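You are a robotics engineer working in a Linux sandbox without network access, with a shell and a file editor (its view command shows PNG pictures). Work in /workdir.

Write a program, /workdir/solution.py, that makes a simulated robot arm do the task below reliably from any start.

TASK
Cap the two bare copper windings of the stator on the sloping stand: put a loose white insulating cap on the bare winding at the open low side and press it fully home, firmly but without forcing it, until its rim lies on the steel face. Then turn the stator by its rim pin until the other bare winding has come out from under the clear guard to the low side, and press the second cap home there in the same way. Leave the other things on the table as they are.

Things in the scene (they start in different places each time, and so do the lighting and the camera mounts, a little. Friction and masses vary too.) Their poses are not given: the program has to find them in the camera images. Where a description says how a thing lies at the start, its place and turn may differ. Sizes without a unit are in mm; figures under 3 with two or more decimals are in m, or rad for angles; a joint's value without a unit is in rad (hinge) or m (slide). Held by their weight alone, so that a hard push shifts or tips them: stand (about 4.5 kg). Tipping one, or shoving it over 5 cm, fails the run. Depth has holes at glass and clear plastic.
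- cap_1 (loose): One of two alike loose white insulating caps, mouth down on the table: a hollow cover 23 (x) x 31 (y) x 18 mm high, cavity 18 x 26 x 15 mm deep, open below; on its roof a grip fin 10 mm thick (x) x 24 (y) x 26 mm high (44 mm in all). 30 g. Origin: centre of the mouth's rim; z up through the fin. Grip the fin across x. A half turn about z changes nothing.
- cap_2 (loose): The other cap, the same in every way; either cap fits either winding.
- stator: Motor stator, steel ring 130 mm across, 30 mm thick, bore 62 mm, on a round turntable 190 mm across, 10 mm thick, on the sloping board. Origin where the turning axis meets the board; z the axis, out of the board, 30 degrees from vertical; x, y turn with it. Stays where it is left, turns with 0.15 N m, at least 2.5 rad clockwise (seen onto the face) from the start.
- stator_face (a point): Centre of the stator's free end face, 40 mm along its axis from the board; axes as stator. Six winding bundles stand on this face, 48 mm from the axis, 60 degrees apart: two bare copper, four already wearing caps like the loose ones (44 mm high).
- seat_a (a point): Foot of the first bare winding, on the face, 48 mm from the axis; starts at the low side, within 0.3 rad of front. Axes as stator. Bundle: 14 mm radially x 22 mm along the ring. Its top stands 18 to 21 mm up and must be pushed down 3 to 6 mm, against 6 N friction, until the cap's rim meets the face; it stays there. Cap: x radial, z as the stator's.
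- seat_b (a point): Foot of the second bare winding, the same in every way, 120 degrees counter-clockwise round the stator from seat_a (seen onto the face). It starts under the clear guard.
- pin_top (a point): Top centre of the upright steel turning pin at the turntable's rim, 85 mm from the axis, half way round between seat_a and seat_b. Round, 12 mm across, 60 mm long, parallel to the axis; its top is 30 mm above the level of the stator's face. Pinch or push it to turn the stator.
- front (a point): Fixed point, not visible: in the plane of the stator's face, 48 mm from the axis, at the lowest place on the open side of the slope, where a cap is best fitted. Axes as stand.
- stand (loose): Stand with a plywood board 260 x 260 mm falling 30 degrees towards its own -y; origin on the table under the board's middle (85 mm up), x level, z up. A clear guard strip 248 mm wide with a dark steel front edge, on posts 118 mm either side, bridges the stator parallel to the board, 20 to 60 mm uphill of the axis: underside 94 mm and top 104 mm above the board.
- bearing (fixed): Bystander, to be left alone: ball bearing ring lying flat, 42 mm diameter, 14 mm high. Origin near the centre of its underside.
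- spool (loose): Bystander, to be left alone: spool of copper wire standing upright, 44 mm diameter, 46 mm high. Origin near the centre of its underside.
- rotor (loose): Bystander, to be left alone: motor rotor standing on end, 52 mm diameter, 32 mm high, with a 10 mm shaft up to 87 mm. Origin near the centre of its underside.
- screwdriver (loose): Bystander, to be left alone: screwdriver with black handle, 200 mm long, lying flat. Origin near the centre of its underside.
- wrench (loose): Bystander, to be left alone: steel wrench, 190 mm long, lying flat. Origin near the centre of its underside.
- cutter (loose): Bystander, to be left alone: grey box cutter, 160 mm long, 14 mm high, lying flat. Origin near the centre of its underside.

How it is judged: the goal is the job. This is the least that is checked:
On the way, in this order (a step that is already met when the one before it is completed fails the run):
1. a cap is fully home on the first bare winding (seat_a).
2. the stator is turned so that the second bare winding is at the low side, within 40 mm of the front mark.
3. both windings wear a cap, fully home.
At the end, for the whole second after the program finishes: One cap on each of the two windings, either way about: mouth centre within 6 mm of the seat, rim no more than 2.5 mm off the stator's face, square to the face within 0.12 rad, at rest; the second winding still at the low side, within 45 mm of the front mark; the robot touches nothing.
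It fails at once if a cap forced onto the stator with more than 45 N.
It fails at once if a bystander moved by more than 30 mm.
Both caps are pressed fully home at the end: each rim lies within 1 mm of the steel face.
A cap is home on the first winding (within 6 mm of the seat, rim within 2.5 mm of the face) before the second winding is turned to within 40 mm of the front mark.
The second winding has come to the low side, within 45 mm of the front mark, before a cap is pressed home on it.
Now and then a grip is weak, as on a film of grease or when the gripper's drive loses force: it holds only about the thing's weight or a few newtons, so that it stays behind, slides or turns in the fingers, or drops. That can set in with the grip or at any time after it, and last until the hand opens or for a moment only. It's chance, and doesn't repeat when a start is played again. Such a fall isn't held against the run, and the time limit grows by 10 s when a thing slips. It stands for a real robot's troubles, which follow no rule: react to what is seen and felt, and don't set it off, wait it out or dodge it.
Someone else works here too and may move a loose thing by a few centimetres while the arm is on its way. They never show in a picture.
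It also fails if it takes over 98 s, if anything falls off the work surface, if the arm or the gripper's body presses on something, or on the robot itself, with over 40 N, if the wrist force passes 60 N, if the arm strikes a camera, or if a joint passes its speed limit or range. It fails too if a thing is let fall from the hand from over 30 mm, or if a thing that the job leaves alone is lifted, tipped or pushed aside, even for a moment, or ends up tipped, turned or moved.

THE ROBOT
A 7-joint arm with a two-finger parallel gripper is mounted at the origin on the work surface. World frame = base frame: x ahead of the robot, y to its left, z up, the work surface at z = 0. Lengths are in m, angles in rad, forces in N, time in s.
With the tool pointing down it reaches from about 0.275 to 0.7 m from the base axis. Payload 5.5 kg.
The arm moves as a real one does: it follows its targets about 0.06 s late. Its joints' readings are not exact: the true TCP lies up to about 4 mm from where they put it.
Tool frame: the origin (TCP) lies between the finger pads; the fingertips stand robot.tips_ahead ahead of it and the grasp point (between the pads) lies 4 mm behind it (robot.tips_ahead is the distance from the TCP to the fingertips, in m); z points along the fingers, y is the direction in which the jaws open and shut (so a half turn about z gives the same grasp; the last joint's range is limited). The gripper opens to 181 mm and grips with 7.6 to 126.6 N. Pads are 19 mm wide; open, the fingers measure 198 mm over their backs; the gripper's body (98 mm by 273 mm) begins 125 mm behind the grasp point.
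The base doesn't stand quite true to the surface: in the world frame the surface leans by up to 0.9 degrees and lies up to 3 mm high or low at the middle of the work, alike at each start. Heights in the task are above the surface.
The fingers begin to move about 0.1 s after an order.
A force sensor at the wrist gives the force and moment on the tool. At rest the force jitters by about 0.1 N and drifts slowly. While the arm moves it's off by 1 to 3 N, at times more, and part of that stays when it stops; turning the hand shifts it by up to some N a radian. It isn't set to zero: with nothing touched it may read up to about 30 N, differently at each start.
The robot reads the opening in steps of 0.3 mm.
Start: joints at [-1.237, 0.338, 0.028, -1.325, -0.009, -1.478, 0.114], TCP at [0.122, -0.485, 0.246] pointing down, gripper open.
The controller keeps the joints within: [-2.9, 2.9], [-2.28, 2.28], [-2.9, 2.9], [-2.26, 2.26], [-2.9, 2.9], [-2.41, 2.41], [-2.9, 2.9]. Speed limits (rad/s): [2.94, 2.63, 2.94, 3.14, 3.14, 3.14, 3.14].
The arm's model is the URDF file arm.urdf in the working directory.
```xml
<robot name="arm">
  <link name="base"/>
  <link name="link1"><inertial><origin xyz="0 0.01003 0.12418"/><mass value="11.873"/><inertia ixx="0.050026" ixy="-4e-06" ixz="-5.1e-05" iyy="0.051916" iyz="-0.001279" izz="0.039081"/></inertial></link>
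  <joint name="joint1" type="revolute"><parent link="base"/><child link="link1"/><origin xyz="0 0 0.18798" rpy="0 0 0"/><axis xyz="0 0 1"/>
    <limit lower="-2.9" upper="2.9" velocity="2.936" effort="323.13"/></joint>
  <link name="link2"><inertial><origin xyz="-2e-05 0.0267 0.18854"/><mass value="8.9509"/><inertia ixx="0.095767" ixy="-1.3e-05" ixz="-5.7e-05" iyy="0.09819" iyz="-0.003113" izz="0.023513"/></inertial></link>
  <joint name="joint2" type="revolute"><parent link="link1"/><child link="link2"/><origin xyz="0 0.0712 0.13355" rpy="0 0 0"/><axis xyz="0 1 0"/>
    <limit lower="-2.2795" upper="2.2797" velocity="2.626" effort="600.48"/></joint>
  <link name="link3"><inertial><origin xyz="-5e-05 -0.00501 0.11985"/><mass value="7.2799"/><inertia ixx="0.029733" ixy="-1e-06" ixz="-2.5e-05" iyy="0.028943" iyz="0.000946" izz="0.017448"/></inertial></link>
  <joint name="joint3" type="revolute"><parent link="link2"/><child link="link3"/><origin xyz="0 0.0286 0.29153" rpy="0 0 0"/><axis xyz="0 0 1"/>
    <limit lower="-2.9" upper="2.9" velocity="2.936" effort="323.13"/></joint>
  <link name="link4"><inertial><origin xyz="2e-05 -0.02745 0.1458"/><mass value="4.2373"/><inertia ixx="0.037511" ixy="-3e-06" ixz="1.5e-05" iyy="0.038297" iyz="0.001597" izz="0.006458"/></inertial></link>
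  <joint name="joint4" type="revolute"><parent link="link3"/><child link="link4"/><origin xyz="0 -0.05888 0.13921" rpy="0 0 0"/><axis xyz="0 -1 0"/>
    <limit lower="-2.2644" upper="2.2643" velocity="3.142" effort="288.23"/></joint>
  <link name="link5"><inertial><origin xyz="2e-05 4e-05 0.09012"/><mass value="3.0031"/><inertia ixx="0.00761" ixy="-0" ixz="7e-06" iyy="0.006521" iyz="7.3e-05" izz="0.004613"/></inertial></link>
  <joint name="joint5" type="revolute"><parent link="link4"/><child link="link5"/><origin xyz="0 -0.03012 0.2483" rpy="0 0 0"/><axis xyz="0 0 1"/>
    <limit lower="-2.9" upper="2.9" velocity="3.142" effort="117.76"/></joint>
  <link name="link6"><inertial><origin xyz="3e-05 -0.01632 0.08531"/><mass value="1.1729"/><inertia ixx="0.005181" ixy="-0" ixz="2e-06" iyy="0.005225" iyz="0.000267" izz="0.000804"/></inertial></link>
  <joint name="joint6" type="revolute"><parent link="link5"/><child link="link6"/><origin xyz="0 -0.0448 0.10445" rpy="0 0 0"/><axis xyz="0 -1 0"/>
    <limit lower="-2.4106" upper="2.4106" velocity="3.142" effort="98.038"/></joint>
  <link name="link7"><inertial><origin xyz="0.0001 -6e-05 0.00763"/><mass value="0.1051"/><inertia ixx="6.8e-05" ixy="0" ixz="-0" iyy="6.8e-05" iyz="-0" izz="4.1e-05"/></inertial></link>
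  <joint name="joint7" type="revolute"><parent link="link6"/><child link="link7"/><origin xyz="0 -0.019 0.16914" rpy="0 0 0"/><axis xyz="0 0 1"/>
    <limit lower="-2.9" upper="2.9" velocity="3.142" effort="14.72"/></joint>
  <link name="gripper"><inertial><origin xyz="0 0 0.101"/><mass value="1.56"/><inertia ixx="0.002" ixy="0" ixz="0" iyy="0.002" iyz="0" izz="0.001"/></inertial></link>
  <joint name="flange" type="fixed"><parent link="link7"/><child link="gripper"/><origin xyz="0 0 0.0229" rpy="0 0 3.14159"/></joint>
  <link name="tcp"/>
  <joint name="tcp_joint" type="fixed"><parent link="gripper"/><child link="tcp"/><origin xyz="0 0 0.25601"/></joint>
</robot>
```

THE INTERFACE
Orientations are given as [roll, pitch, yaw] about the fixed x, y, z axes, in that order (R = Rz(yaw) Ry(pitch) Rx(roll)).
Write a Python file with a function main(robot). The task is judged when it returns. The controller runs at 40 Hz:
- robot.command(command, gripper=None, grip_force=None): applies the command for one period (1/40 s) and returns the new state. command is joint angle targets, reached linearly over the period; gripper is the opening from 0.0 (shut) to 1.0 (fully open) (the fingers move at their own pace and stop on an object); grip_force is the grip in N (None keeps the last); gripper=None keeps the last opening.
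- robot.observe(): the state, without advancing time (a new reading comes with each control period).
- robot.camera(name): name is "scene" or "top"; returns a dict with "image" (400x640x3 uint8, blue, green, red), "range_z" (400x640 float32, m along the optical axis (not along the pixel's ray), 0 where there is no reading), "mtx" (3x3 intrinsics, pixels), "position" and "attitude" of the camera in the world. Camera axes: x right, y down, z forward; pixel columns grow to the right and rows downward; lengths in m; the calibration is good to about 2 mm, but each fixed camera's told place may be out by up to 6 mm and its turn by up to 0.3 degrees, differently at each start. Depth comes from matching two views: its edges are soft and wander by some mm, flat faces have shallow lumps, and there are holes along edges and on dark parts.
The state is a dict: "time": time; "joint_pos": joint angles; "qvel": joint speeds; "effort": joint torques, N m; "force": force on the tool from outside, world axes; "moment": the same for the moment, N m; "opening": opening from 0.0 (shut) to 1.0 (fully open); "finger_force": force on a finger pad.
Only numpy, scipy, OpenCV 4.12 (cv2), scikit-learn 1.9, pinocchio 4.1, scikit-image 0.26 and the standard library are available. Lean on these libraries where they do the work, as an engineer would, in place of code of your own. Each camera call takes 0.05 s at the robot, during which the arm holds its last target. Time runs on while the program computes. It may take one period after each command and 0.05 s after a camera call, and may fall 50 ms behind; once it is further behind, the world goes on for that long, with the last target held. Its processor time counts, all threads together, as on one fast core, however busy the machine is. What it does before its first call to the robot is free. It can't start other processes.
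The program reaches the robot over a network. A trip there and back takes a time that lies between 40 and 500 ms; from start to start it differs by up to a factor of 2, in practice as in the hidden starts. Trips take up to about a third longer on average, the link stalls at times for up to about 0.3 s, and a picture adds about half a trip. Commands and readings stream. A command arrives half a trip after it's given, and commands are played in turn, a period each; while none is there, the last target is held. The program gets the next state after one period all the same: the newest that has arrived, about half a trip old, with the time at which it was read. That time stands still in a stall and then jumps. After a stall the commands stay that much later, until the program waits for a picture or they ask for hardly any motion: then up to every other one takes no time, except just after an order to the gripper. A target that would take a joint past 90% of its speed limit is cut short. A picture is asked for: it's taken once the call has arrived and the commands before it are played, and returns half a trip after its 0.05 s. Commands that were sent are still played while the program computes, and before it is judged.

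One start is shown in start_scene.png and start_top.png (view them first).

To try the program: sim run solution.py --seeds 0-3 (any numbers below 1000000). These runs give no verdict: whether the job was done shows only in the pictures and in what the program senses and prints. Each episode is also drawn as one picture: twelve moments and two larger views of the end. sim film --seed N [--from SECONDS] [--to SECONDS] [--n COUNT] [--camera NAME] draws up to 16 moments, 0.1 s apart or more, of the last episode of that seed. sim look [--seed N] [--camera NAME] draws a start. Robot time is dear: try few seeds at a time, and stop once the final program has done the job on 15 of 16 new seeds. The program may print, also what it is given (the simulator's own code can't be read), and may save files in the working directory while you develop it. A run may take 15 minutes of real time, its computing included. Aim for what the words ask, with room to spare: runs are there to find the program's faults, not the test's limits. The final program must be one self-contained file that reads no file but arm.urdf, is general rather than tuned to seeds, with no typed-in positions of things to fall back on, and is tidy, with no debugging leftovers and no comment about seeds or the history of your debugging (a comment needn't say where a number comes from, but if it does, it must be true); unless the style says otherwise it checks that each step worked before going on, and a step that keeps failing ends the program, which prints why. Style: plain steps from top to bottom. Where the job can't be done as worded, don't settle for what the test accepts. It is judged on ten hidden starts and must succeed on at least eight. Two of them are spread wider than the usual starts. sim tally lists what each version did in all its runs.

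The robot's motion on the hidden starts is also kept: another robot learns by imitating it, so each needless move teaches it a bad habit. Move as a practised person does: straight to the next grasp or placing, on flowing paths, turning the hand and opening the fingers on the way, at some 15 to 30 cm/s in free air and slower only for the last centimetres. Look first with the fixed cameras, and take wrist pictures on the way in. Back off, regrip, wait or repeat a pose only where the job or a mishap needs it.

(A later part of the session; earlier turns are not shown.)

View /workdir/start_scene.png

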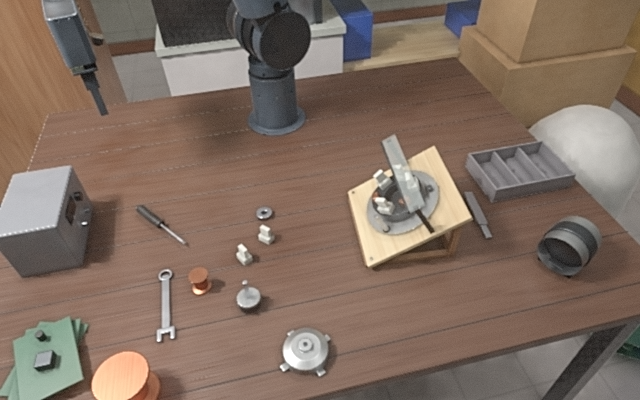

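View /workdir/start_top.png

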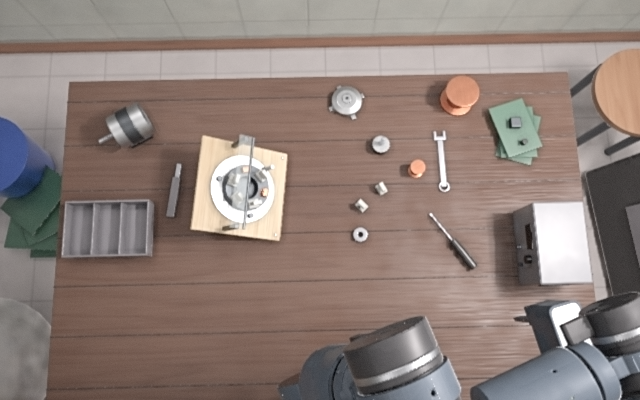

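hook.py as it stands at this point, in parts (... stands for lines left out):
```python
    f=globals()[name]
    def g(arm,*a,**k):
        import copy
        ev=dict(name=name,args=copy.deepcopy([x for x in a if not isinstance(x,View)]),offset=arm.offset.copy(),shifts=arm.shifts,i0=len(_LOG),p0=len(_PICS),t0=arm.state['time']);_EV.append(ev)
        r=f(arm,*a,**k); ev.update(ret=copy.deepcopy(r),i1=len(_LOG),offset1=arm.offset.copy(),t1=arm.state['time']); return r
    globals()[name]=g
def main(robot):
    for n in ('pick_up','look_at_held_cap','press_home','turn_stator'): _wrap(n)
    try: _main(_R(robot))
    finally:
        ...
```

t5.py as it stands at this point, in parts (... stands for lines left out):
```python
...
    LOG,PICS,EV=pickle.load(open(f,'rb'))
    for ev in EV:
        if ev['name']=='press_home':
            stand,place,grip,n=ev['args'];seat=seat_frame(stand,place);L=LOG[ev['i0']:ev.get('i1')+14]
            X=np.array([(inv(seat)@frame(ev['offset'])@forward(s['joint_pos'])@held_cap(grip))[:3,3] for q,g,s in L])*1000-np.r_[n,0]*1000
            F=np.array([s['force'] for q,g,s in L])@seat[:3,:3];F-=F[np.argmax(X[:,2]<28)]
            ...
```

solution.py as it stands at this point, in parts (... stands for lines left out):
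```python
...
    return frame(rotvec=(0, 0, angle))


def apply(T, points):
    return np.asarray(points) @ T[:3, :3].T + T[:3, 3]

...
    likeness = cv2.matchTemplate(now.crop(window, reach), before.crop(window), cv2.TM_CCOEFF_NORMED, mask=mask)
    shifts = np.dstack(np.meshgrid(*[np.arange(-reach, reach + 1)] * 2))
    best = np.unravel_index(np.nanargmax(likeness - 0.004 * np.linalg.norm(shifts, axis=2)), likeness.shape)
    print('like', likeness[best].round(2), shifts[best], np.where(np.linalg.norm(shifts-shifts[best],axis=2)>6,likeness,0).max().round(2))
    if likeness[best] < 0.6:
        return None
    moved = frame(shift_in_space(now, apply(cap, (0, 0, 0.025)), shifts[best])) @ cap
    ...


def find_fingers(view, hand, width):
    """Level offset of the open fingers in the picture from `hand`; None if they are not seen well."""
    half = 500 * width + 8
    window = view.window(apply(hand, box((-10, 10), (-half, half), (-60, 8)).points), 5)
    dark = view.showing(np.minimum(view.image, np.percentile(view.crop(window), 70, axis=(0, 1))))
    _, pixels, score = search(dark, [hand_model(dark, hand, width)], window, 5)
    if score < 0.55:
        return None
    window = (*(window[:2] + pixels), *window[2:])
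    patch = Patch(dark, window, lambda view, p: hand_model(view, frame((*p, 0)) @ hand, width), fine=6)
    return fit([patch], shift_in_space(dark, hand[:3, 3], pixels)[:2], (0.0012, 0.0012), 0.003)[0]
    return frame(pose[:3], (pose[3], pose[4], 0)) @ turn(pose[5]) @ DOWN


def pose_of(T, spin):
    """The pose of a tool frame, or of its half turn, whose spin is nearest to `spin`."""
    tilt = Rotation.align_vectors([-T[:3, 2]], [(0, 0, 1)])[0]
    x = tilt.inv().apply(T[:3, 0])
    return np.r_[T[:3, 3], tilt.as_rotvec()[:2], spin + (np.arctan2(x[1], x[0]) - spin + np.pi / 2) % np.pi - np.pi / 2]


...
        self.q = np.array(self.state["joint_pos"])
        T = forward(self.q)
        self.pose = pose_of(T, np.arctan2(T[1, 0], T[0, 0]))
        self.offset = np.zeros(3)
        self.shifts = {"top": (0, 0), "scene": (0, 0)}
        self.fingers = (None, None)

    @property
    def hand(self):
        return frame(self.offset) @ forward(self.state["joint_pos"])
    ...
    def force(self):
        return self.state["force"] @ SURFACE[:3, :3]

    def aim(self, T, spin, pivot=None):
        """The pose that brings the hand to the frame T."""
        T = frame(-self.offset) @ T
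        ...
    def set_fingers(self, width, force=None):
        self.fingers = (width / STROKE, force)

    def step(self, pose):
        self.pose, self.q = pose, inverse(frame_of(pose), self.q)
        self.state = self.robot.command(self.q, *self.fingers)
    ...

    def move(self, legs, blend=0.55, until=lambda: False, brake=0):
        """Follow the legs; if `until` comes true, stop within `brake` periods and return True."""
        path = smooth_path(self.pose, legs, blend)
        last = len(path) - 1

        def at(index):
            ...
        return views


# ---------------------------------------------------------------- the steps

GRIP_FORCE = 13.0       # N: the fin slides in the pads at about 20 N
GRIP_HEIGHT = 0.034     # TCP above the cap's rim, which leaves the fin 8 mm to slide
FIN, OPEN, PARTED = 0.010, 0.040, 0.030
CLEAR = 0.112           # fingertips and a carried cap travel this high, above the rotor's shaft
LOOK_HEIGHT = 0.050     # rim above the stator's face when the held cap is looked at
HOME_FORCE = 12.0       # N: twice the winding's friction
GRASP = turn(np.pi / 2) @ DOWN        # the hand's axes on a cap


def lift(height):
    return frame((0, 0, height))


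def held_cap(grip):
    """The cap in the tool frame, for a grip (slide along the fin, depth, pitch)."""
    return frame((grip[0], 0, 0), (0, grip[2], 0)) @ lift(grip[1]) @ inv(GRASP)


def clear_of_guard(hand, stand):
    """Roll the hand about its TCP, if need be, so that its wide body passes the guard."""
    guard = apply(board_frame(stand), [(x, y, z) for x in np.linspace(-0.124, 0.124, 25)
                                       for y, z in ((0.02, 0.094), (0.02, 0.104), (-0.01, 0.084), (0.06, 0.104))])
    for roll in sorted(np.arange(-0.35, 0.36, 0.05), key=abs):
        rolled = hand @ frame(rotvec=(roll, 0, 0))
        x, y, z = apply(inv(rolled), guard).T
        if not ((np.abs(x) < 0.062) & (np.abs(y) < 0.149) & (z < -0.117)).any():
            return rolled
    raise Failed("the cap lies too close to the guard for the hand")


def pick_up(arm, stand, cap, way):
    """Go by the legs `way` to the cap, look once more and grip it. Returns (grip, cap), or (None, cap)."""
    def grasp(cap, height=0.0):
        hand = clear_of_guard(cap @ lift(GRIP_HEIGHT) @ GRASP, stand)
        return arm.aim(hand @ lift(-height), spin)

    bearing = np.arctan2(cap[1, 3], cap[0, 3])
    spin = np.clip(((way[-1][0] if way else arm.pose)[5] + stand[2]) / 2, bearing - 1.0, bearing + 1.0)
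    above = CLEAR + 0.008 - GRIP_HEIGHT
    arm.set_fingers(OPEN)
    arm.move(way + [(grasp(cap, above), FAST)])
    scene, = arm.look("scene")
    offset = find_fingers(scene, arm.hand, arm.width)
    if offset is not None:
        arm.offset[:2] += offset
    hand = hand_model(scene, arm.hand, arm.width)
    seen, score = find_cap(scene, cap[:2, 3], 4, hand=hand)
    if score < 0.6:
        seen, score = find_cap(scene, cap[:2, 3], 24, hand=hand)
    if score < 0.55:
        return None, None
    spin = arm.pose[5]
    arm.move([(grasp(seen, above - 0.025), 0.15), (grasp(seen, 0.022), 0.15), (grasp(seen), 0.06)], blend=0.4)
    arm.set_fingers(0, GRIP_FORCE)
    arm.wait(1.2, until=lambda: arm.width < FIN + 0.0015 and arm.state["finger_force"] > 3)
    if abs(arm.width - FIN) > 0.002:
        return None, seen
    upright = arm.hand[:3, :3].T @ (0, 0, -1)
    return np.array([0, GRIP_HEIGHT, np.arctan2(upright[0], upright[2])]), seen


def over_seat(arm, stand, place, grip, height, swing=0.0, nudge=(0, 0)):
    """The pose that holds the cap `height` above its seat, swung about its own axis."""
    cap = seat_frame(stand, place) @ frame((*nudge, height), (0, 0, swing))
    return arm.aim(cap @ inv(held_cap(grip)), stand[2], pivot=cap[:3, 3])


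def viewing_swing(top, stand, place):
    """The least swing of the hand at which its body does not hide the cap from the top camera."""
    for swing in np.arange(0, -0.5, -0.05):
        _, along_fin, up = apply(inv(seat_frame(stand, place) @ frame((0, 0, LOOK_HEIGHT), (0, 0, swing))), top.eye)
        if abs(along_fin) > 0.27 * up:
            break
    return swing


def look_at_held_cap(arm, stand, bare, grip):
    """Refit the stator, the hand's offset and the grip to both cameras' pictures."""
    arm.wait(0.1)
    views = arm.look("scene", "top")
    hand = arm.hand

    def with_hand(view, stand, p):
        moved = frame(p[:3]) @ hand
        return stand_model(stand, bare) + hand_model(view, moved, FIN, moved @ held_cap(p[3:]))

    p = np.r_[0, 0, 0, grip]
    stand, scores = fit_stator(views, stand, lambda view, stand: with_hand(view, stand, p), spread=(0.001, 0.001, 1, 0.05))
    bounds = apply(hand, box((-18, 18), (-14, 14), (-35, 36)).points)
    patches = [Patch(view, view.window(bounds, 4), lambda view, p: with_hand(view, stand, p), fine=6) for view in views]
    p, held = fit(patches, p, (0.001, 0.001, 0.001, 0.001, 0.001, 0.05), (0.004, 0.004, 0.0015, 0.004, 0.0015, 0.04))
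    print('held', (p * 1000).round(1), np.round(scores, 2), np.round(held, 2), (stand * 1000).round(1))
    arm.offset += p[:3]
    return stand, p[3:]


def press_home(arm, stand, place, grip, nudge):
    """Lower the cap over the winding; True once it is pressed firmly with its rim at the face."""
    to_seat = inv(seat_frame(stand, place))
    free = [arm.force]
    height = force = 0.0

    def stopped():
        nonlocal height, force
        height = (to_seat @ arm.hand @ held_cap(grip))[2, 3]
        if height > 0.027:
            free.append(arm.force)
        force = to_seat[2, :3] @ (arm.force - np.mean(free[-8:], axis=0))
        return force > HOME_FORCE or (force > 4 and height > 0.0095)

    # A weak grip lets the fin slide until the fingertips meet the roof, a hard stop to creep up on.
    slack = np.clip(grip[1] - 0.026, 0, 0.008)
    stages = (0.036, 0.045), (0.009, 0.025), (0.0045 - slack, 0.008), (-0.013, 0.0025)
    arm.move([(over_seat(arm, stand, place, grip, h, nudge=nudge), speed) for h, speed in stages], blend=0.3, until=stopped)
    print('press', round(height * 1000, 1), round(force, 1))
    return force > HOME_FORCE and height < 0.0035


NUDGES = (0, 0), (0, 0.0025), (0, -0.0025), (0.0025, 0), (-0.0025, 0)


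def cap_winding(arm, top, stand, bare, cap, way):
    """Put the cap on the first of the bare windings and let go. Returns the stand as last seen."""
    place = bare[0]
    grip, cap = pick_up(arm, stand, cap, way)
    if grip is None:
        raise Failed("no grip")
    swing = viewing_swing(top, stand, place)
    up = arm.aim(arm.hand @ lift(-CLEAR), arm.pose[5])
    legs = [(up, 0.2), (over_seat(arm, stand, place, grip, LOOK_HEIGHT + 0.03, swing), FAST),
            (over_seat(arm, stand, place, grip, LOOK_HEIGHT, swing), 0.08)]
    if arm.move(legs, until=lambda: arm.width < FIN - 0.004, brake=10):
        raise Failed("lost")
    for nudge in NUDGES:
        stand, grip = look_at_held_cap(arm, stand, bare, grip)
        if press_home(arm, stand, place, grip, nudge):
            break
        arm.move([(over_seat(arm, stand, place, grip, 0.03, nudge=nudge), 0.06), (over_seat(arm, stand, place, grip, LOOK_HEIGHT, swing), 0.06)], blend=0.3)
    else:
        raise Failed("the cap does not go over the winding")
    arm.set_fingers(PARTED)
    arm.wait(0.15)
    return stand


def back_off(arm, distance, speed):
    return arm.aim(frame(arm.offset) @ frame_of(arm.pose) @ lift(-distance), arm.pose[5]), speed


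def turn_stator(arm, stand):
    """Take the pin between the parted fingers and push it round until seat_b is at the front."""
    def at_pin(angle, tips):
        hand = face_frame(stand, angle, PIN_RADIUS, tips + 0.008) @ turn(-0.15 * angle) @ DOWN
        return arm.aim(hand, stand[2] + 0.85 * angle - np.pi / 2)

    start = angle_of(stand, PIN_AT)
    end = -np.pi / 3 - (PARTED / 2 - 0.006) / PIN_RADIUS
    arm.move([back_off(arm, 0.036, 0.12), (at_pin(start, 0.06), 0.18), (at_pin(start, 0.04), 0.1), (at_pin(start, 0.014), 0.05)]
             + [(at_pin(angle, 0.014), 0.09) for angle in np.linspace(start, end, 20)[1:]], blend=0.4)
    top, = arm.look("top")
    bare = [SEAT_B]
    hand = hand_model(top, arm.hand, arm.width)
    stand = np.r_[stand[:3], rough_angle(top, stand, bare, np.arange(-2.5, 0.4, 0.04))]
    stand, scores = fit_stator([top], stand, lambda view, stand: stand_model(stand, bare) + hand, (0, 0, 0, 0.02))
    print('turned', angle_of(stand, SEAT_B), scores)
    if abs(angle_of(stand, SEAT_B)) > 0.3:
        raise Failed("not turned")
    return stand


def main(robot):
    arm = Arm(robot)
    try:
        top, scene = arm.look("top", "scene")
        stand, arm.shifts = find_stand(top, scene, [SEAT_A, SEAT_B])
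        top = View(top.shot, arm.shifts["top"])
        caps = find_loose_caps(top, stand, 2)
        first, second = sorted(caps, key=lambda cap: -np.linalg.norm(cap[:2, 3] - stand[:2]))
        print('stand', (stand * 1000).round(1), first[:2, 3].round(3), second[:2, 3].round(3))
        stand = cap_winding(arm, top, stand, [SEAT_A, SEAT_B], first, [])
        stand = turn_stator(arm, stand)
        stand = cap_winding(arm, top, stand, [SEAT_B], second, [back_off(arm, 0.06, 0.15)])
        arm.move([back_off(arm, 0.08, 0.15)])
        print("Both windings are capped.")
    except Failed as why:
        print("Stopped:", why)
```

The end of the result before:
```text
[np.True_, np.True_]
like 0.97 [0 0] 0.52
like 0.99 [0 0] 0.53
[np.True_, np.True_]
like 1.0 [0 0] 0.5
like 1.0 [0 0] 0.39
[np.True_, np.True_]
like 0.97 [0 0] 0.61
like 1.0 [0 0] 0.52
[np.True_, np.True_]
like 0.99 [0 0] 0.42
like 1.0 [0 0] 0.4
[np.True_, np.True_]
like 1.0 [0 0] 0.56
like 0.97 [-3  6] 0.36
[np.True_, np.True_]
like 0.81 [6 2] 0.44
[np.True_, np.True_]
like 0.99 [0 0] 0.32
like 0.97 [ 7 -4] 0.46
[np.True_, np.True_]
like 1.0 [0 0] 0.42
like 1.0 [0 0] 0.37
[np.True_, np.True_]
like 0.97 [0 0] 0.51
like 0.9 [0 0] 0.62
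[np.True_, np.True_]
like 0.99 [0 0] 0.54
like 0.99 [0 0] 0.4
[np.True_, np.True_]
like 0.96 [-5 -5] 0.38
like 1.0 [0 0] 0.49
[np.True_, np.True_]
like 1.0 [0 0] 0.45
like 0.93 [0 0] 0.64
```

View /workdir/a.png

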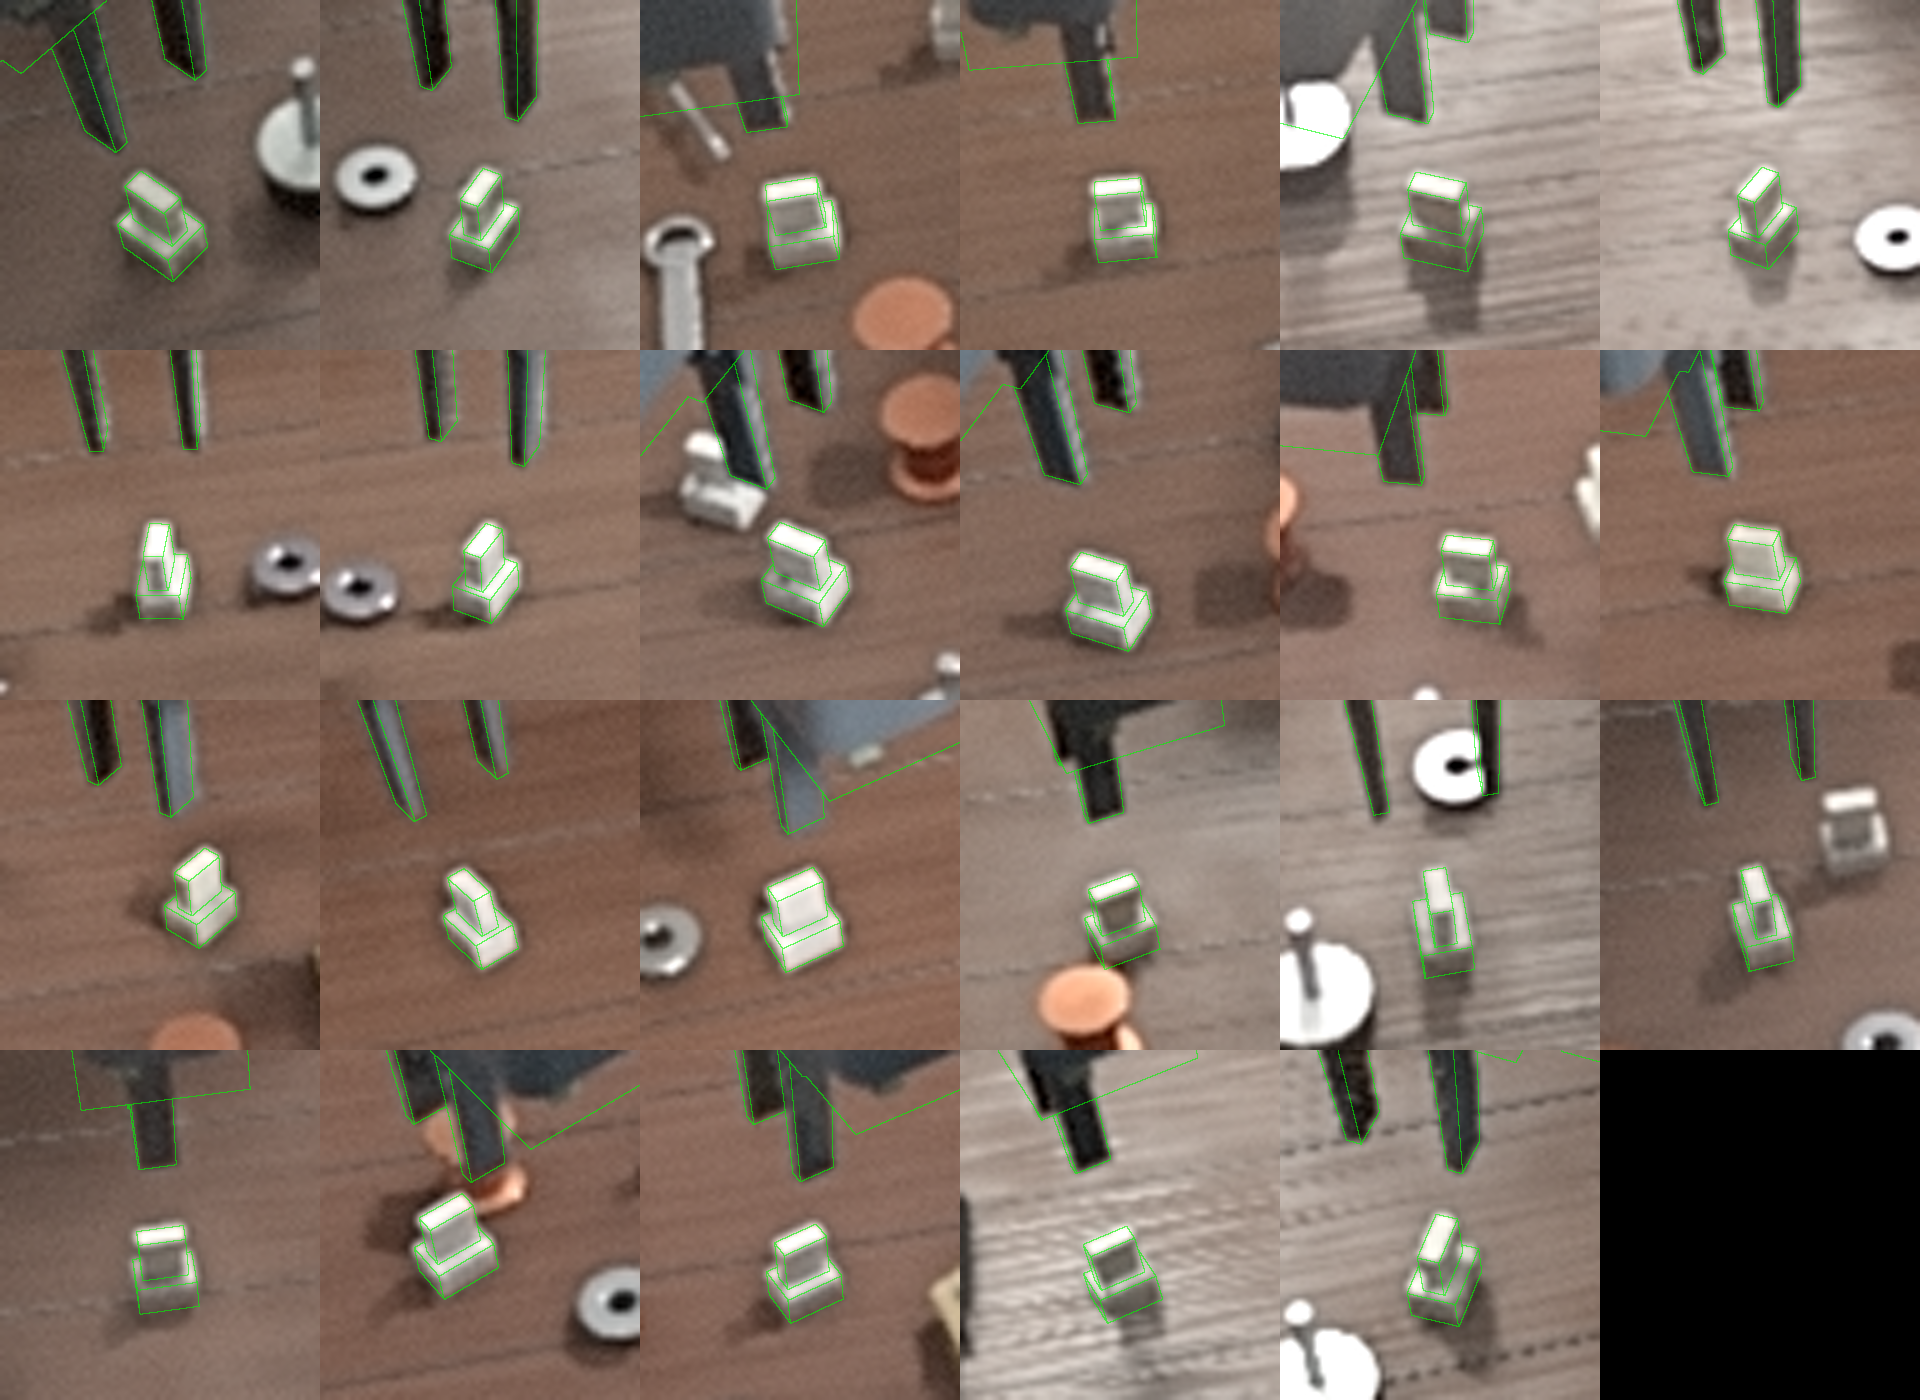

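```bash
cd /workdir; python - <<'E'
s=open('solution.py').read()
s=s.replace("    print('like', likeness[best].round(2), shifts[best], np.where(np.linalg.norm(shifts-shifts[best],axis=2)>6,likeness,0).max().round(2))\n","").replace("likeness[best] < 0.6:","likeness[best] < 0.68:")
s=s.replace('''def pose_of(T, spin):
    """The pose of a tool frame, or of its half turn, whose spin is nearest to `spin`."""
''','''def pose_of(T, spin, period=np.pi):
    """The pose of a tool frame, turned by whole periods so that its spin is nearest to `spin`."""
''').replace('''    return np.r_[T[:3, 3], tilt.as_rotvec()[:2], spin + (np.arctan2(x[1], x[0]) - spin + np.pi / 2) % np.pi - np.pi / 2]''','''    own = np.arctan2(x[1], x[0])
    return np.r_[T[:3, 3], tilt.as_rotvec()[:2], own + period * np.round((spin - own) / period)]''')
s=s.replace('''        self.offset = np.zeros(3)
''','''        self.lookout = self.pose          # from here the arm hides nothing from either camera
        self.offset = np.zeros(3)
''').replace('''        self.fingers = (None, None)
''','''        self.fingers = (None, None)
        self.way_out = []
''')
s=s.replace('''    def aim(self, T, spin, pivot=None):''','''    @property
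    def target(self):
        return frame(self.offset) @ frame_of(self.pose)

    def aim(self, T, spin, pivot=None):''')
s=s.replace('''    def step(self, pose):''','''    def back_out(self, distance):
        """Have the next move begin by drawing back along the fingers."""
        self.way_out = [(self.aim(self.target @ lift(-distance), self.pose[5]), 0.16)]

    def step(self, pose):''')
s=s.replace('''        path = smooth_path(self.pose, legs, blend)
        last''','''        path = smooth_path(self.pose, self.way_out + legs, blend)
        self.way_out = []
        last''')
s=s.replace('''def apply(T''','''def lift(height):
    return frame((0, 0, height))


def apply(T''')
a=s.index("# ---------------------------------------------------------------- the steps")
s=s[:a]+'''# ---------------------------------------------------------------- the steps

GRIP_FORCE = 14.0       # N: the fin slides in the pads at a little over 20 N
HOME_FORCE = 13.0       # N: about twice the winding's friction
GRIP_HEIGHT = 0.034     # TCP above the cap's rim, which leaves the fin 8 mm to slide
TIPS = 0.008
FIN, OPEN, PARTED = 0.010, 0.040, 0.030       # widths between the pads
CLEAR = 0.115           # fingertips and a carried cap travel this high, above the rotor's shaft
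LOOK_HEIGHT = 0.050     # rim above the stator's face when the held cap is looked at
GRASP = turn(np.pi / 2) @ DOWN                # the hand's axes on a cap
NUDGES = (0, 0), (0, 0), (0, 0.0025), (0, -0.0025), (0.0025, 0), (-0.0025, 0)
# Boxes (low corner, high corner) that the fingers, the hand's body and the wrist keep free.
HAND_SPACE = np.array([[(-15, -36, -120), (15, 36, 8)], [(-60, -149, -260), (60, 149, -117)],
                       [(-85, -85, -540), (85, 85, -140)]]) / 1000


class Bench:
    """What is known: the stand, its bare windings and the loose caps, each in the order of work."""

    def __init__(self, arm):
        self.bare = [SEAT_A, SEAT_B]
        views = arm.look("top", "scene")
        self.stand, arm.shifts = find_stand(*views, self.bare)
        self.top, self.scene = (View(view.shot, arm.shifts[name]) for view, name in zip(views, ("top", "scene")))
        self.find_caps(UPRIGHT)
        self.free_spots = [cap[:2, 3] for cap in self.caps]

    def find_caps(self, postures):
        caps = find_loose_caps(self.top, self.scene, self.stand, len(self.bare), postures)
        self.caps = sorted(caps, key=lambda cap: (is_upright(cap), -np.linalg.norm(cap[:2, 3] - self.stand[:2])))

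    def seat(self):
        return seat_frame(self.stand, self.bare[0])

    def guard_points(self):
        edges = (0.02, 0.094), (0.02, 0.104), (0.06, 0.104), (-0.01, 0.084)
        return apply(board_frame(self.stand), [(x, y, z) for x in np.linspace(-0.124, 0.124, 25) for y, z in edges])

    def obstacles(self, cap):
        """Points on everything but the cap; low things count as tall as the rotor, whose shaft depth misses."""
        points = self.scene.cloud()[::2, ::2].reshape(-1, 3)
        points = points[(points[:, 0] > 0.15) & (points[:, 0] < 0.95) & (np.abs(points[:, 1]) < 0.8) & (np.abs(points[:, 2]) < 0.22)]
        points[:, 2] -= np.median(points[:, 2])
        points = points[(points[:, 2] > 0.014) & (np.linalg.norm(points - apply(cap, (0, 0, 0.02)), axis=1) > 0.045)]
        low = points[(points[:, 2] < 0.05) & (np.linalg.norm(points[:, :2] - self.stand[:2], axis=1) > 0.17)]
        return np.vstack([points, low * (1, 1, 0) + (0, 0, 0.06), low * (1, 1, 0) + (0, 0, 0.09), self.guard_points()])


def is_clear(hand, points):
    local = apply(inv(hand), points)
    return not any(((local > low) & (local < high)).all(1).any() for low, high in HAND_SPACE)


def held_cap(grip):
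    """The cap in the tool frame, for a grip (slide along the fin, depth, pitch)."""
    return frame((grip[0], 0, 0), (0, grip[2], 0)) @ lift(grip[1]) @ inv(GRASP)


def close_on(arm, width):
    """Close the fingers; True if they then hold something of about this width."""
    arm.set_fingers(0, GRIP_FORCE)
    return arm.wait(1.3, until=lambda: abs(arm.width - width) < 0.0015 and arm.state["finger_force"] > 0.2)


def has_lost_cap(arm):
    return arm.width < FIN - 0.004


def look_for_caps(arm, bench):
    """After a mishap: clear the cameras' view and find the loose caps afresh."""
    arm.set_fingers(OPEN)
    arm.move([(arm.lookout, FAST)])
    bench.top, bench.scene = arm.look("top", "scene")
    bench.find_caps(UPRIGHT + TOPPLED)


def grasp_for(cap, bench):
    """The hand on the fin, rolled if need be so that its wide body passes the guard."""
    for roll in sorted(np.arange(-0.35, 0.36, 0.05), key=abs):
        hand = cap @ lift(GRIP_HEIGHT) @ GRASP @ frame(rotvec=(roll, 0, 0))
        if is_clear(hand, bench.guard_points()):
            return hand
    raise Failed("a cap lies too close to the guard for the hand")


def pick_up(arm, bench):
    """Go to the next cap, look again in case it was moved, and grip its fin. Returns the grip or None."""
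    cap = bench.caps[0]
    bearing = np.arctan2(cap[1, 3], cap[0, 3])
    spin = np.clip((arm.pose[5] + bench.stand[2]) / 2, bearing - 0.9, bearing + 1.1)
    above = CLEAR + TIPS - GRIP_HEIGHT
    arm.set_fingers(OPEN)
    arm.move([(arm.aim(grasp_for(cap, bench) @ lift(-above), spin), FAST)])

    scene, = arm.look("scene")
    arm.offset[:2] += find_fingers(scene, arm.hand, arm.width)
    cap = follow_cap(bench.scene, scene, cap, hand_model(scene, arm.hand, arm.width))
    if cap is None:
        return None
    grasp = grasp_for(cap, bench)
    stages = (above - 0.025, 0.15), (0.022, 0.15), (0, 0.06)
    arm.move([(arm.aim(grasp @ lift(-back), arm.pose[5]), speed) for back, speed in stages], blend=0.4)
    gripped = close_on(arm, FIN)
    arm.back_out(CLEAR - 0.01)
    if not gripped:
        return None
    down = arm.hand[:3, :3].T @ (0, 0, -1)
    return np.array([0, GRIP_HEIGHT, np.arctan2(down[0], down[2])])


def over_seat(arm, bench, grip, place):
    """The pose that holds the cap at `place`, a frame relative to its seat."""
    cap = bench.seat() @ place
    return arm.aim(cap @ inv(held_cap(grip)), bench.stand[2], pivot=cap[:3, 3])


def viewing_place(bench):
    """Just above the seat, swung as little as lets the top camera see the cap past the hand's body."""
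    for swing in np.arange(0, -0.5, -0.05):
        place = lift(LOOK_HEIGHT) @ turn(swing)
        _, along_fin, up = apply(inv(bench.seat() @ place), bench.top.eye)
        if abs(along_fin) > 0.27 * up:
            break
    return place


def carry(arm, bench, grip):
    """Bring the cap to the viewing place, arriving along the stator's axis. False if it slips out."""
    place = viewing_place(bench)
    legs = [(over_seat(arm, bench, grip, lift(0.03) @ place), FAST), (over_seat(arm, bench, grip, place), 0.08)]
    return not arm.move(legs, until=lambda: has_lost_cap(arm), brake=12)


def look_at_held_cap(arm, bench, grip, doubtful):
    """Refit the stand, the hand's offset and the grip to both cameras' pictures. Returns the grip."""
    arm.wait(0.1)
    views = arm.look("scene", "top")
    hand = lift(-arm.offset[2]) @ arm.hand

    def model(view, stand, p):
        moved = frame(p[:3]) @ hand
        return stand_model(stand, bench.bare) + hand_model(view, moved, FIN, moved @ held_cap(p[3:]))

    def stand_only(view, stand):
        return model(view, stand, start)

    start = np.r_[0, 0, 0, grip]
    stand, scores = fit_stator(views, bench.stand, stand_only, spread=(0.001, 0.001, 1, 0.05))
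    if np.mean(scores) < 0.68:
        stand = fit_board(views[0], stand, stand_only, (0.004, 0.004, 0.03, 0))
        stand[3] = rough_angle(views[1], stand, bench.bare, stand[3] + np.arange(-0.4, 0.41, 0.04))
        stand, scores = fit_stator(views, stand, stand_only)
        if np.mean(scores) < 0.55:
            raise Failed("the stator is not where it was seen")
    bench.stand = stand

    bounds = apply(hand, box((-18, 18), (-14, 14), (-35, 42)).points)
    patches = [Patch(view, view.window(bounds, 4), lambda view, p: model(view, stand, p), fine=6) for view in views]
    steps = 0.001, 0.001, 0.001, 0.001, 0.001, 0.05

    def likeness(p):
        for patch in patches:
            patch.compare(p)
        return sum(patch.score for patch in patches)

    p = start
    if doubtful:
        p = max((start + (0, 0, 0, 0, depth, pitch) for depth in (0, -0.005, 0.005, 0.01) for pitch in (0, -0.25, 0.25)), key=likeness)
    p, _ = fit(patches, p, steps, (0.004, 0.004, 0.001, 0.004, 0.004, 0.15))
    # Small changes of depth and pitch are noise: the joints know them better than the pictures do.
    print('loose', (p * 1000).round(1), np.round(_, 2), np.round(scores, 2))
    if abs(p[4] - p[2] - grip[1]) < 0.004 and abs(p[5] - grip[2]) < 0.14:
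        p, _ = fit(patches, np.r_[p[:2], 0, p[3], grip[1:]], steps * np.array([1, 1, 1, 1, 0, 0]), (0.004, 0.004, 0.0004, 0.004, 1, 1))
    print('held', (p * 1000).round(1), np.round(_, 2))
    arm.offset = np.r_[arm.offset[:2] + p[:2], p[2]]
    return p[3:]


def press_home(arm, bench, grip, nudge):
    """Lower the cap over the winding; True once it is pressed firmly with its rim at the face."""
    to_seat = inv(bench.seat())
    # The last millimetres sideways are made by leaning the hand a trifle, not by moving the wrist:
    # the big joints stick and then jump when they reverse.
    wrist = apply(inv(held_cap(grip)), WRIST)
    lean = (apply(to_seat @ arm.target, WRIST)[:2] - nudge - wrist[:2]) / wrist[2]
    lean *= np.linalg.norm(lean) < 0.02
    free = [arm.force] * 16
    height = force = 0.0

    def stopped():
        nonlocal height, force
        height = (to_seat @ arm.hand @ held_cap(grip))[2, 3]
        if height > 0.024:
            free.append(arm.force)
        before, force = force, to_seat[2, :3] @ (arm.force - np.mean(free[-16:-6], axis=0))
        on_top_of_winding = min(before, force) > 4 and height > 0.0095
        return force > HOME_FORCE or on_top_of_winding or has_lost_cap(arm)

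    # A weak grip lets the fin slide until the fingertips meet the roof, a hard stop to creep up on.
    slack = np.clip(grip[1] - TIPS - 0.018, 0, 0.016)
    stages = (0.036, 0.045), (0.009, 0.025), (max(0.0045 - slack, -0.004), 0.008), (-0.006 - slack, 0.0025)
    arm.move([(over_seat(arm, bench, grip, frame((*nudge, h), (-lean[1], lean[0], 0))), speed) for h, speed in stages],
             blend=0.3, until=stopped)
    print('press', round(height * 1000, 1), round(force, 1), lean.round(4))
    return force > HOME_FORCE and height < 0.0035 and not has_lost_cap(arm)


def put_on(arm, bench, grip):
    """Press the held cap home and let go. False if it slips out first."""
    for attempt, nudge in enumerate(NUDGES):
        grip = look_at_held_cap(arm, bench, grip, doubtful=attempt > 0)
        if press_home(arm, bench, grip, nudge):
            arm.set_fingers(PARTED)
            arm.wait(0.15)
            return True
        if has_lost_cap(arm):
            arm.back_out(0.06)
            return False
        print("The cap caught on the winding; trying again.")
        arm.back_out(0.015)
        arm.move([(over_seat(arm, bench, grip, viewing_place(bench)), 0.08)], blend=0.3)
    raise Failed("the cap does not go over the winding")


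def can_follow(arm, poses, obstacles):
    q = arm.q
    try:
        for pose in smooth_path(arm.pose, [(pose, FAST) for pose in poses], 0.55)[::3]:
            q = inverse(frame_of(pose), q)
            if abs(q[5]) < 0.25 or not is_clear(frame(arm.offset) @ frame_of(pose), obstacles):
                return False
    except Failed:
        return False
    return True


def plan_standing_up(arm, bench):
    """Poses (above, at) for gripping a toppled cap with a leaning hand, and for setting it down upright.

    Where the hand has no room to lean, the cap is only laid somewhere that gives it room.
    """
    cap = bench.caps[0]
    obstacles = bench.obstacles(cap)
    lying = frame(apply(cap, (0, 0, 0.013)), (0, 0, np.arctan2(cap[1, 2], cap[0, 2])))

    def leaning(angle):
        return lying @ frame(rotvec=(0, angle, 0)) @ lift(0.007) @ DOWN

    def visit(hand, spin):
        return [pose_of(frame(-arm.offset) @ T, spin, 2 * np.pi) for T in (lift(0.1) @ hand @ lift(-0.04), hand @ lift(-0.04), hand)]

    for lean, swing in ((0.85, -1.7), (0.6, -1.5), (0, 0)):
        for hand in (leaning(lean), leaning(lean) @ turn(np.pi)):
            take = visit(hand, lying[1, 3] / lying[0, 3])
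            if not can_follow(arm, take, obstacles):
                continue
            for spot in [lying[:2, 3]] + bench.free_spots:
                for yaw in sorted(np.arange(-6, 6) * np.pi / 6, key=abs):
                    move = frame((*spot, 0), (0, 0, yaw)) @ frame(-lying[:3, 3]) @ lying @ frame(rotvec=(0, swing, 0)) @ inv(lying)
                    lowest = np.vstack([apply(cap, CAP_POINTS), apply(hand, FINGER.points)])
                    move = lift(0.003 - apply(move, lowest)[:, 2].min()) @ move
                    leaned = move @ leaning(0.85)
                    if not is_clear(leaned, obstacles) or not 0.45 < np.linalg.norm(apply(leaned, WRIST) - SHOULDER) < 0.72:
                        continue
                    put = visit(move @ hand, take[0][5])
                    if can_follow(arm, take + take[::-1] + put, obstacles):
                        return take, put
    raise Failed("a cap has toppled where the hand cannot stand it up")


def stand_up(arm, bench):
    """Grip a toppled cap by its body, swing it upright and set it down."""
    take, put = plan_standing_up(arm, bench)
    speeds = FAST, 0.15, 0.05
    arm.set_fingers(0.052)
    arm.move(list(zip(take, speeds)))
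    if close_on(arm, 0.031 if abs(bench.caps[0][2, 0]) > 0.7 else 0.023):
        arm.move([(take[1], 0.15), (take[0], FAST)] + list(zip(put, speeds)))
        take = put
    arm.set_fingers(0.052)
    arm.wait(0.5)
    arm.way_out = [(take[1], 0.1), (take[0], FAST)]


def cap_winding(arm, bench):
    """Cap the next bare winding, fetching the cap again if it slips."""
    for _ in range(7):
        if not is_upright(bench.caps[0]):
            print("A cap has toppled; standing it up.")
            stand_up(arm, bench)
        elif (grip := pick_up(arm, bench)) is None:
            print("The cap was not where it had been seen.")
        elif not carry(arm, bench, grip):
            print("The cap slipped out of the fingers.")
            if np.linalg.norm(arm.hand[:2, 3] - bench.caps[0][:2, 3]) < 0.05:
                continue
        elif not put_on(arm, bench, grip):
            print("The cap slipped out over the stator.")
        else:
            del bench.caps[0], bench.bare[0]
            return
        look_for_caps(arm, bench)
    raise Failed("the cap keeps getting away")


def turn_stator(arm, bench):
    """Take the pin between the parted fingers and push it round until seat_b is at the front."""
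    def at_pin(angle, tips):
        hand = face_frame(bench.stand, angle, PIN_RADIUS, tips + TIPS) @ turn(-0.15 * angle) @ DOWN
        return arm.aim(hand, bench.stand[2] + 0.85 * angle - np.pi / 2)

    end = -np.pi / 3 - (PARTED / 2 - 0.006) / PIN_RADIUS
    for _ in range(3):
        start = angle_of(bench.stand, PIN_AT)
        arm.back_out(0.036 if bench.stand[3] > -0.5 else 0.046)
        legs = [(at_pin(start, 0.06), 0.18), (at_pin(start, 0.04), 0.1), (at_pin(start, 0.014), 0.05)]
        legs += [(at_pin(angle, 0.014), 0.09) for angle in np.linspace(start, end, 20)[1:]]
        arm.wait(0.05, until=lambda: False)
        arm.move(legs, blend=0.4)
        top, = arm.look("top")
        hand = hand_model(top, arm.hand, arm.width)
        bench.stand[3] = rough_angle(top, bench.stand, bench.bare, np.arange(-2.5, 0.4, 0.04))
        bench.stand, _ = fit_stator([top], bench.stand, lambda view, stand: stand_model(stand, bench.bare) + hand, (0, 0, 0, 0.02))
        print('turned', angle_of(bench.stand, SEAT_B), _)
        if abs(angle_of(bench.stand, SEAT_B)) < 0.3:
            arm.back_out(0.06)
            return
        print("The second winding has not come to the front; turning again.")
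    raise Failed("the stator does not turn")


def main(robot):
    arm = Arm(robot)
    try:
        bench = Bench(arm)
        cap_winding(arm, bench)
        turn_stator(arm, bench)
        cap_winding(arm, bench)
        arm.back_out(0.08)
        arm.move([])
        print("Both windings are capped.")
    except Failed as why:
        print("Stopped:", why)
'''
s=s.replace("        arm.wait(0.05, until=lambda: False)\n","")
s=s.replace("from `hand`; None if they are not seen well.","from `hand`; zero if they are not seen well.").replace("    if score < 0.55:\n        return None\n","    if score < 0.55:\n        return np.zeros(2)\n")
open('solution.py','w').write(s)
h=open('hook.py').read()
h=h.replace("args=copy.deepcopy([x for x in a if not isinstance(x,View)])","args=copy.deepcopy(a[1:]),stand=a[0].stand.copy(),bare=list(a[0].bare),caps=list(a[0].caps)").replace("ev.update(","ev.update(stand1=a[0].stand.copy(),").replace("'turn_stator')","'turn_stator','stand_up','look_for_caps')")
open('hook.py','w').write(h)
t=open('t5.py').read().replace("stand,place,grip,n=ev['args'];","grip,n=ev['args'];stand,place=ev['stand'],ev['bare'][0];");open('t5.py','w').write(t)
E
cat solution.py hook.py > dev.py; sim run dev.py --seeds 3,7,8,12,13,14 | grep -v drawn; python t5.py 6
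```

```text
seed 3: ran (31.93 s, 0.73 s of it while the program computed)
  peaks (forces smoothed over 0.04 s; joint_speed as a share of its limit): {'wrist_N': 21.58, 'joint_speed': 0.51}; upsets: ['cap_1 was moved 25 mm at 1.9 s']
  printed:
    loose [ 1.  -0.   1.1  0.6 33.6 40. ] [0.85 0.92] [0.88 0.8 ]
    held [ 1.  -0.1  0.7  0.8 34.   0. ] [0.84 0.92]
    press -7.9 13.4 [-0.001   0.0035]
    turned 0.016627733535616418 [np.float64(0.8262177446579719)]
    loose [ 0.4  0.5  0.3 -2.1 34.1 69.6] [0.84 0.87] [0.88 0.78]
    held [ 0.5  0.6  0.4 -1.  34.   0.1] [0.84 0.88]
    press -7.7 13.2 [-0.001   0.0001]
    Both windings are capped.
    key 2924562
seed 7: ran (28.09 s, 0.53 s of it while the program computed)
  peaks (forces smoothed over 0.04 s; joint_speed as a share of its limit): {'wrist_N': 29.87, 'joint_speed': 0.45}
  printed:
    loose [ 1.1 -0.5  0.7 -1.  33.1 42.5] [0.92 0.93] [0.89 0.79]
    held [ 1.  -0.5  0.4 -0.5 34.   0.1] [0.92 0.93]
    press -0.1 21.3 [-0.0006  0.0008]
    turned 0.002377165031108408 [np.float64(0.7777926715119152)]
    loose [ 1.1  0.5  0.5 -1.1 33.3 87.6] [0.91 0.93] [0.9 0.8]
    held [ 1.2  0.6  0.2  0.2 34.   0.2] [0.92 0.93]
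    press -0.9 17.6 [-0.0012  0.0035]
    Both windings are capped.
    key 2505119
seed 8: ran (81.38 s, 1.28 s of it while the program computed)
  peaks (forces smoothed over 0.04 s; joint_speed as a share of its limit): {'wrist_N': 28.14, 'joint_speed': 0.53}; upsets: ['cap_1 was moved 16 mm at 2.8 s']
  printed:
    loose [  1.8  -0.7   0.3  -0.7  32.9 -83.2] [0.9  0.95] [0.76 0.91]
    held [ 1.8 -0.9  0.4 -1.  34.  -0.1] [0.89 0.94]
    press -0.1 14.4 [ 0.0018 -0.0005]
    turned 0.01847052361356427 [np.float64(0.8261567721956438)]
    The cap was not where it had been seen.
    The cap was not where it had been seen.
    The cap was not where it had been seen.
    The cap was not where it had been seen.
    The cap was not where it had been seen.
    The cap was not where it had been seen.
    The cap was not where it had been seen.
    Stopped: the cap keeps getting away
    key 2657036
seed 12: ran (2.07 s, 0.22 s of it while the program computed)
  peaks (forces smoothed over 0.04 s; joint_speed as a share of its limit): {'wrist_N': 0.05, 'joint_speed': 0.0}
  printed:
    Stopped: the stator's model does not match the pictures
    key 2739525
seed 13: ran (32.14 s, 0.82 s of it while the program computed)
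  peaks (forces smoothed over 0.04 s; joint_speed as a share of its limit): {'wrist_N': 28.85, 'joint_speed': 0.47}; upsets: ['cap_1 was moved 32 mm at 2.5 s']
  printed:
    The cap slipped out of the fingers.
    loose [  3.4  -1.9   1.3   1.2  33.4 -37.7] [0.88 0.96] [0.87 0.85]
    held [ 3.1 -1.8  0.6  0.6 34.   0.4] [0.88 0.96]
    press 0.2 17.8 [-0.      0.0087]
    turned 0.0011941150525323074 [np.float64(0.8257819632177394)]
    loose [ 1.9 -0.7  0.8 -1.8 31.9 14.2] [0.87 0.95] [0.87 0.85]
    held [ 0.8 -1.1  0.7 -1.7 34.  -0.6] [0.86 0.95]
    press -0.5 14.2 [ 0.0013 -0.0003]
    Both windings are capped.
    key 2897950
seed 14: ran (1.91 s, 0.25 s of it while the program computed)
  peaks (forces smoothed over 0.04 s; joint_speed as a share of its limit): {'wrist_N': 0.05, 'joint_speed': 0.0}
  printed:
    Stopped: 1 loose cap(s) seen on the table, 2 needed
    key 2948709
6 run
2505119 True [-0.8  0.7] [-0.4 -0.2] [-0.3  0.1] [-0.1  0.1] [0. 0.] [0. 0.] F [-0.1 -0.3 -0.5] [0.5 0.  0.7] dq [  52.6   60.4  -52.9   33.   120.4 -174.8]
2505119 True [-0.1  1.3] [-0.8  0.4] [-0.4  0.4] [-0.1  0.2] [-0.  0.] [-0.  0.] F [0.5 0.2 0.4] [0.6 0.1 0.4] dq [  51.4   59.   -52.4   30.5  115.9 -313.9]
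2897950 True [-0.5  3.4] [ 0.1 -0.2] [-0.1  0. ] [-0.  0.] [0. 0.] [0. 0.] F [-0.1 -0.3 -0.1] [-0.4 -0.3  0.3] dq [ 48.3  45.9 -66.1  25.9 110.7 -20.4]
2897950 True [0.5 0.7] [0.4 0.1] [0.2 0.3] [0.  0.1] [ 0. -0.] [-0.  0.] F [ 0.1 -0.5 -0.2] [-0.4 -0.2 -0.1] dq [  47.1   44.7  -65.7   25.6  117.7 -217. ]
2924562 True [0.2 1.8] [ 0.  -0.2] [0.1 0.1] [ 0. -0.] [-0.  0.] [-0.  0.] F [ 0.8 -0.5  1.2] [ 0.4 -0.6  0.5] dq [  41.     8.5 -133.4    6.7  142.1  -28.5]
2924562 True [-0.3  0.7] [-0.1 -0.4] [0. 0.] [-0.1  0.1] [0.1 0. ] [-0.1 -0. ] F [0.7 0.3 1. ] [-0.1 -0.3  0.2] dq [  39.3    5.4 -134.8    5.3  143.6  -74.2]
2657036 True [0.9 0. ] [ 0.  -0.5] [ 0.3 -0.3] [ 0.3 -0.4] [ 0.3 -0.4] [-0.  0.] F [-0.7  0.6  0.5] [ 0.1  0.2 -0.1] dq [  35.     0.2 -132.9    7.   134.9 -231. ]
```

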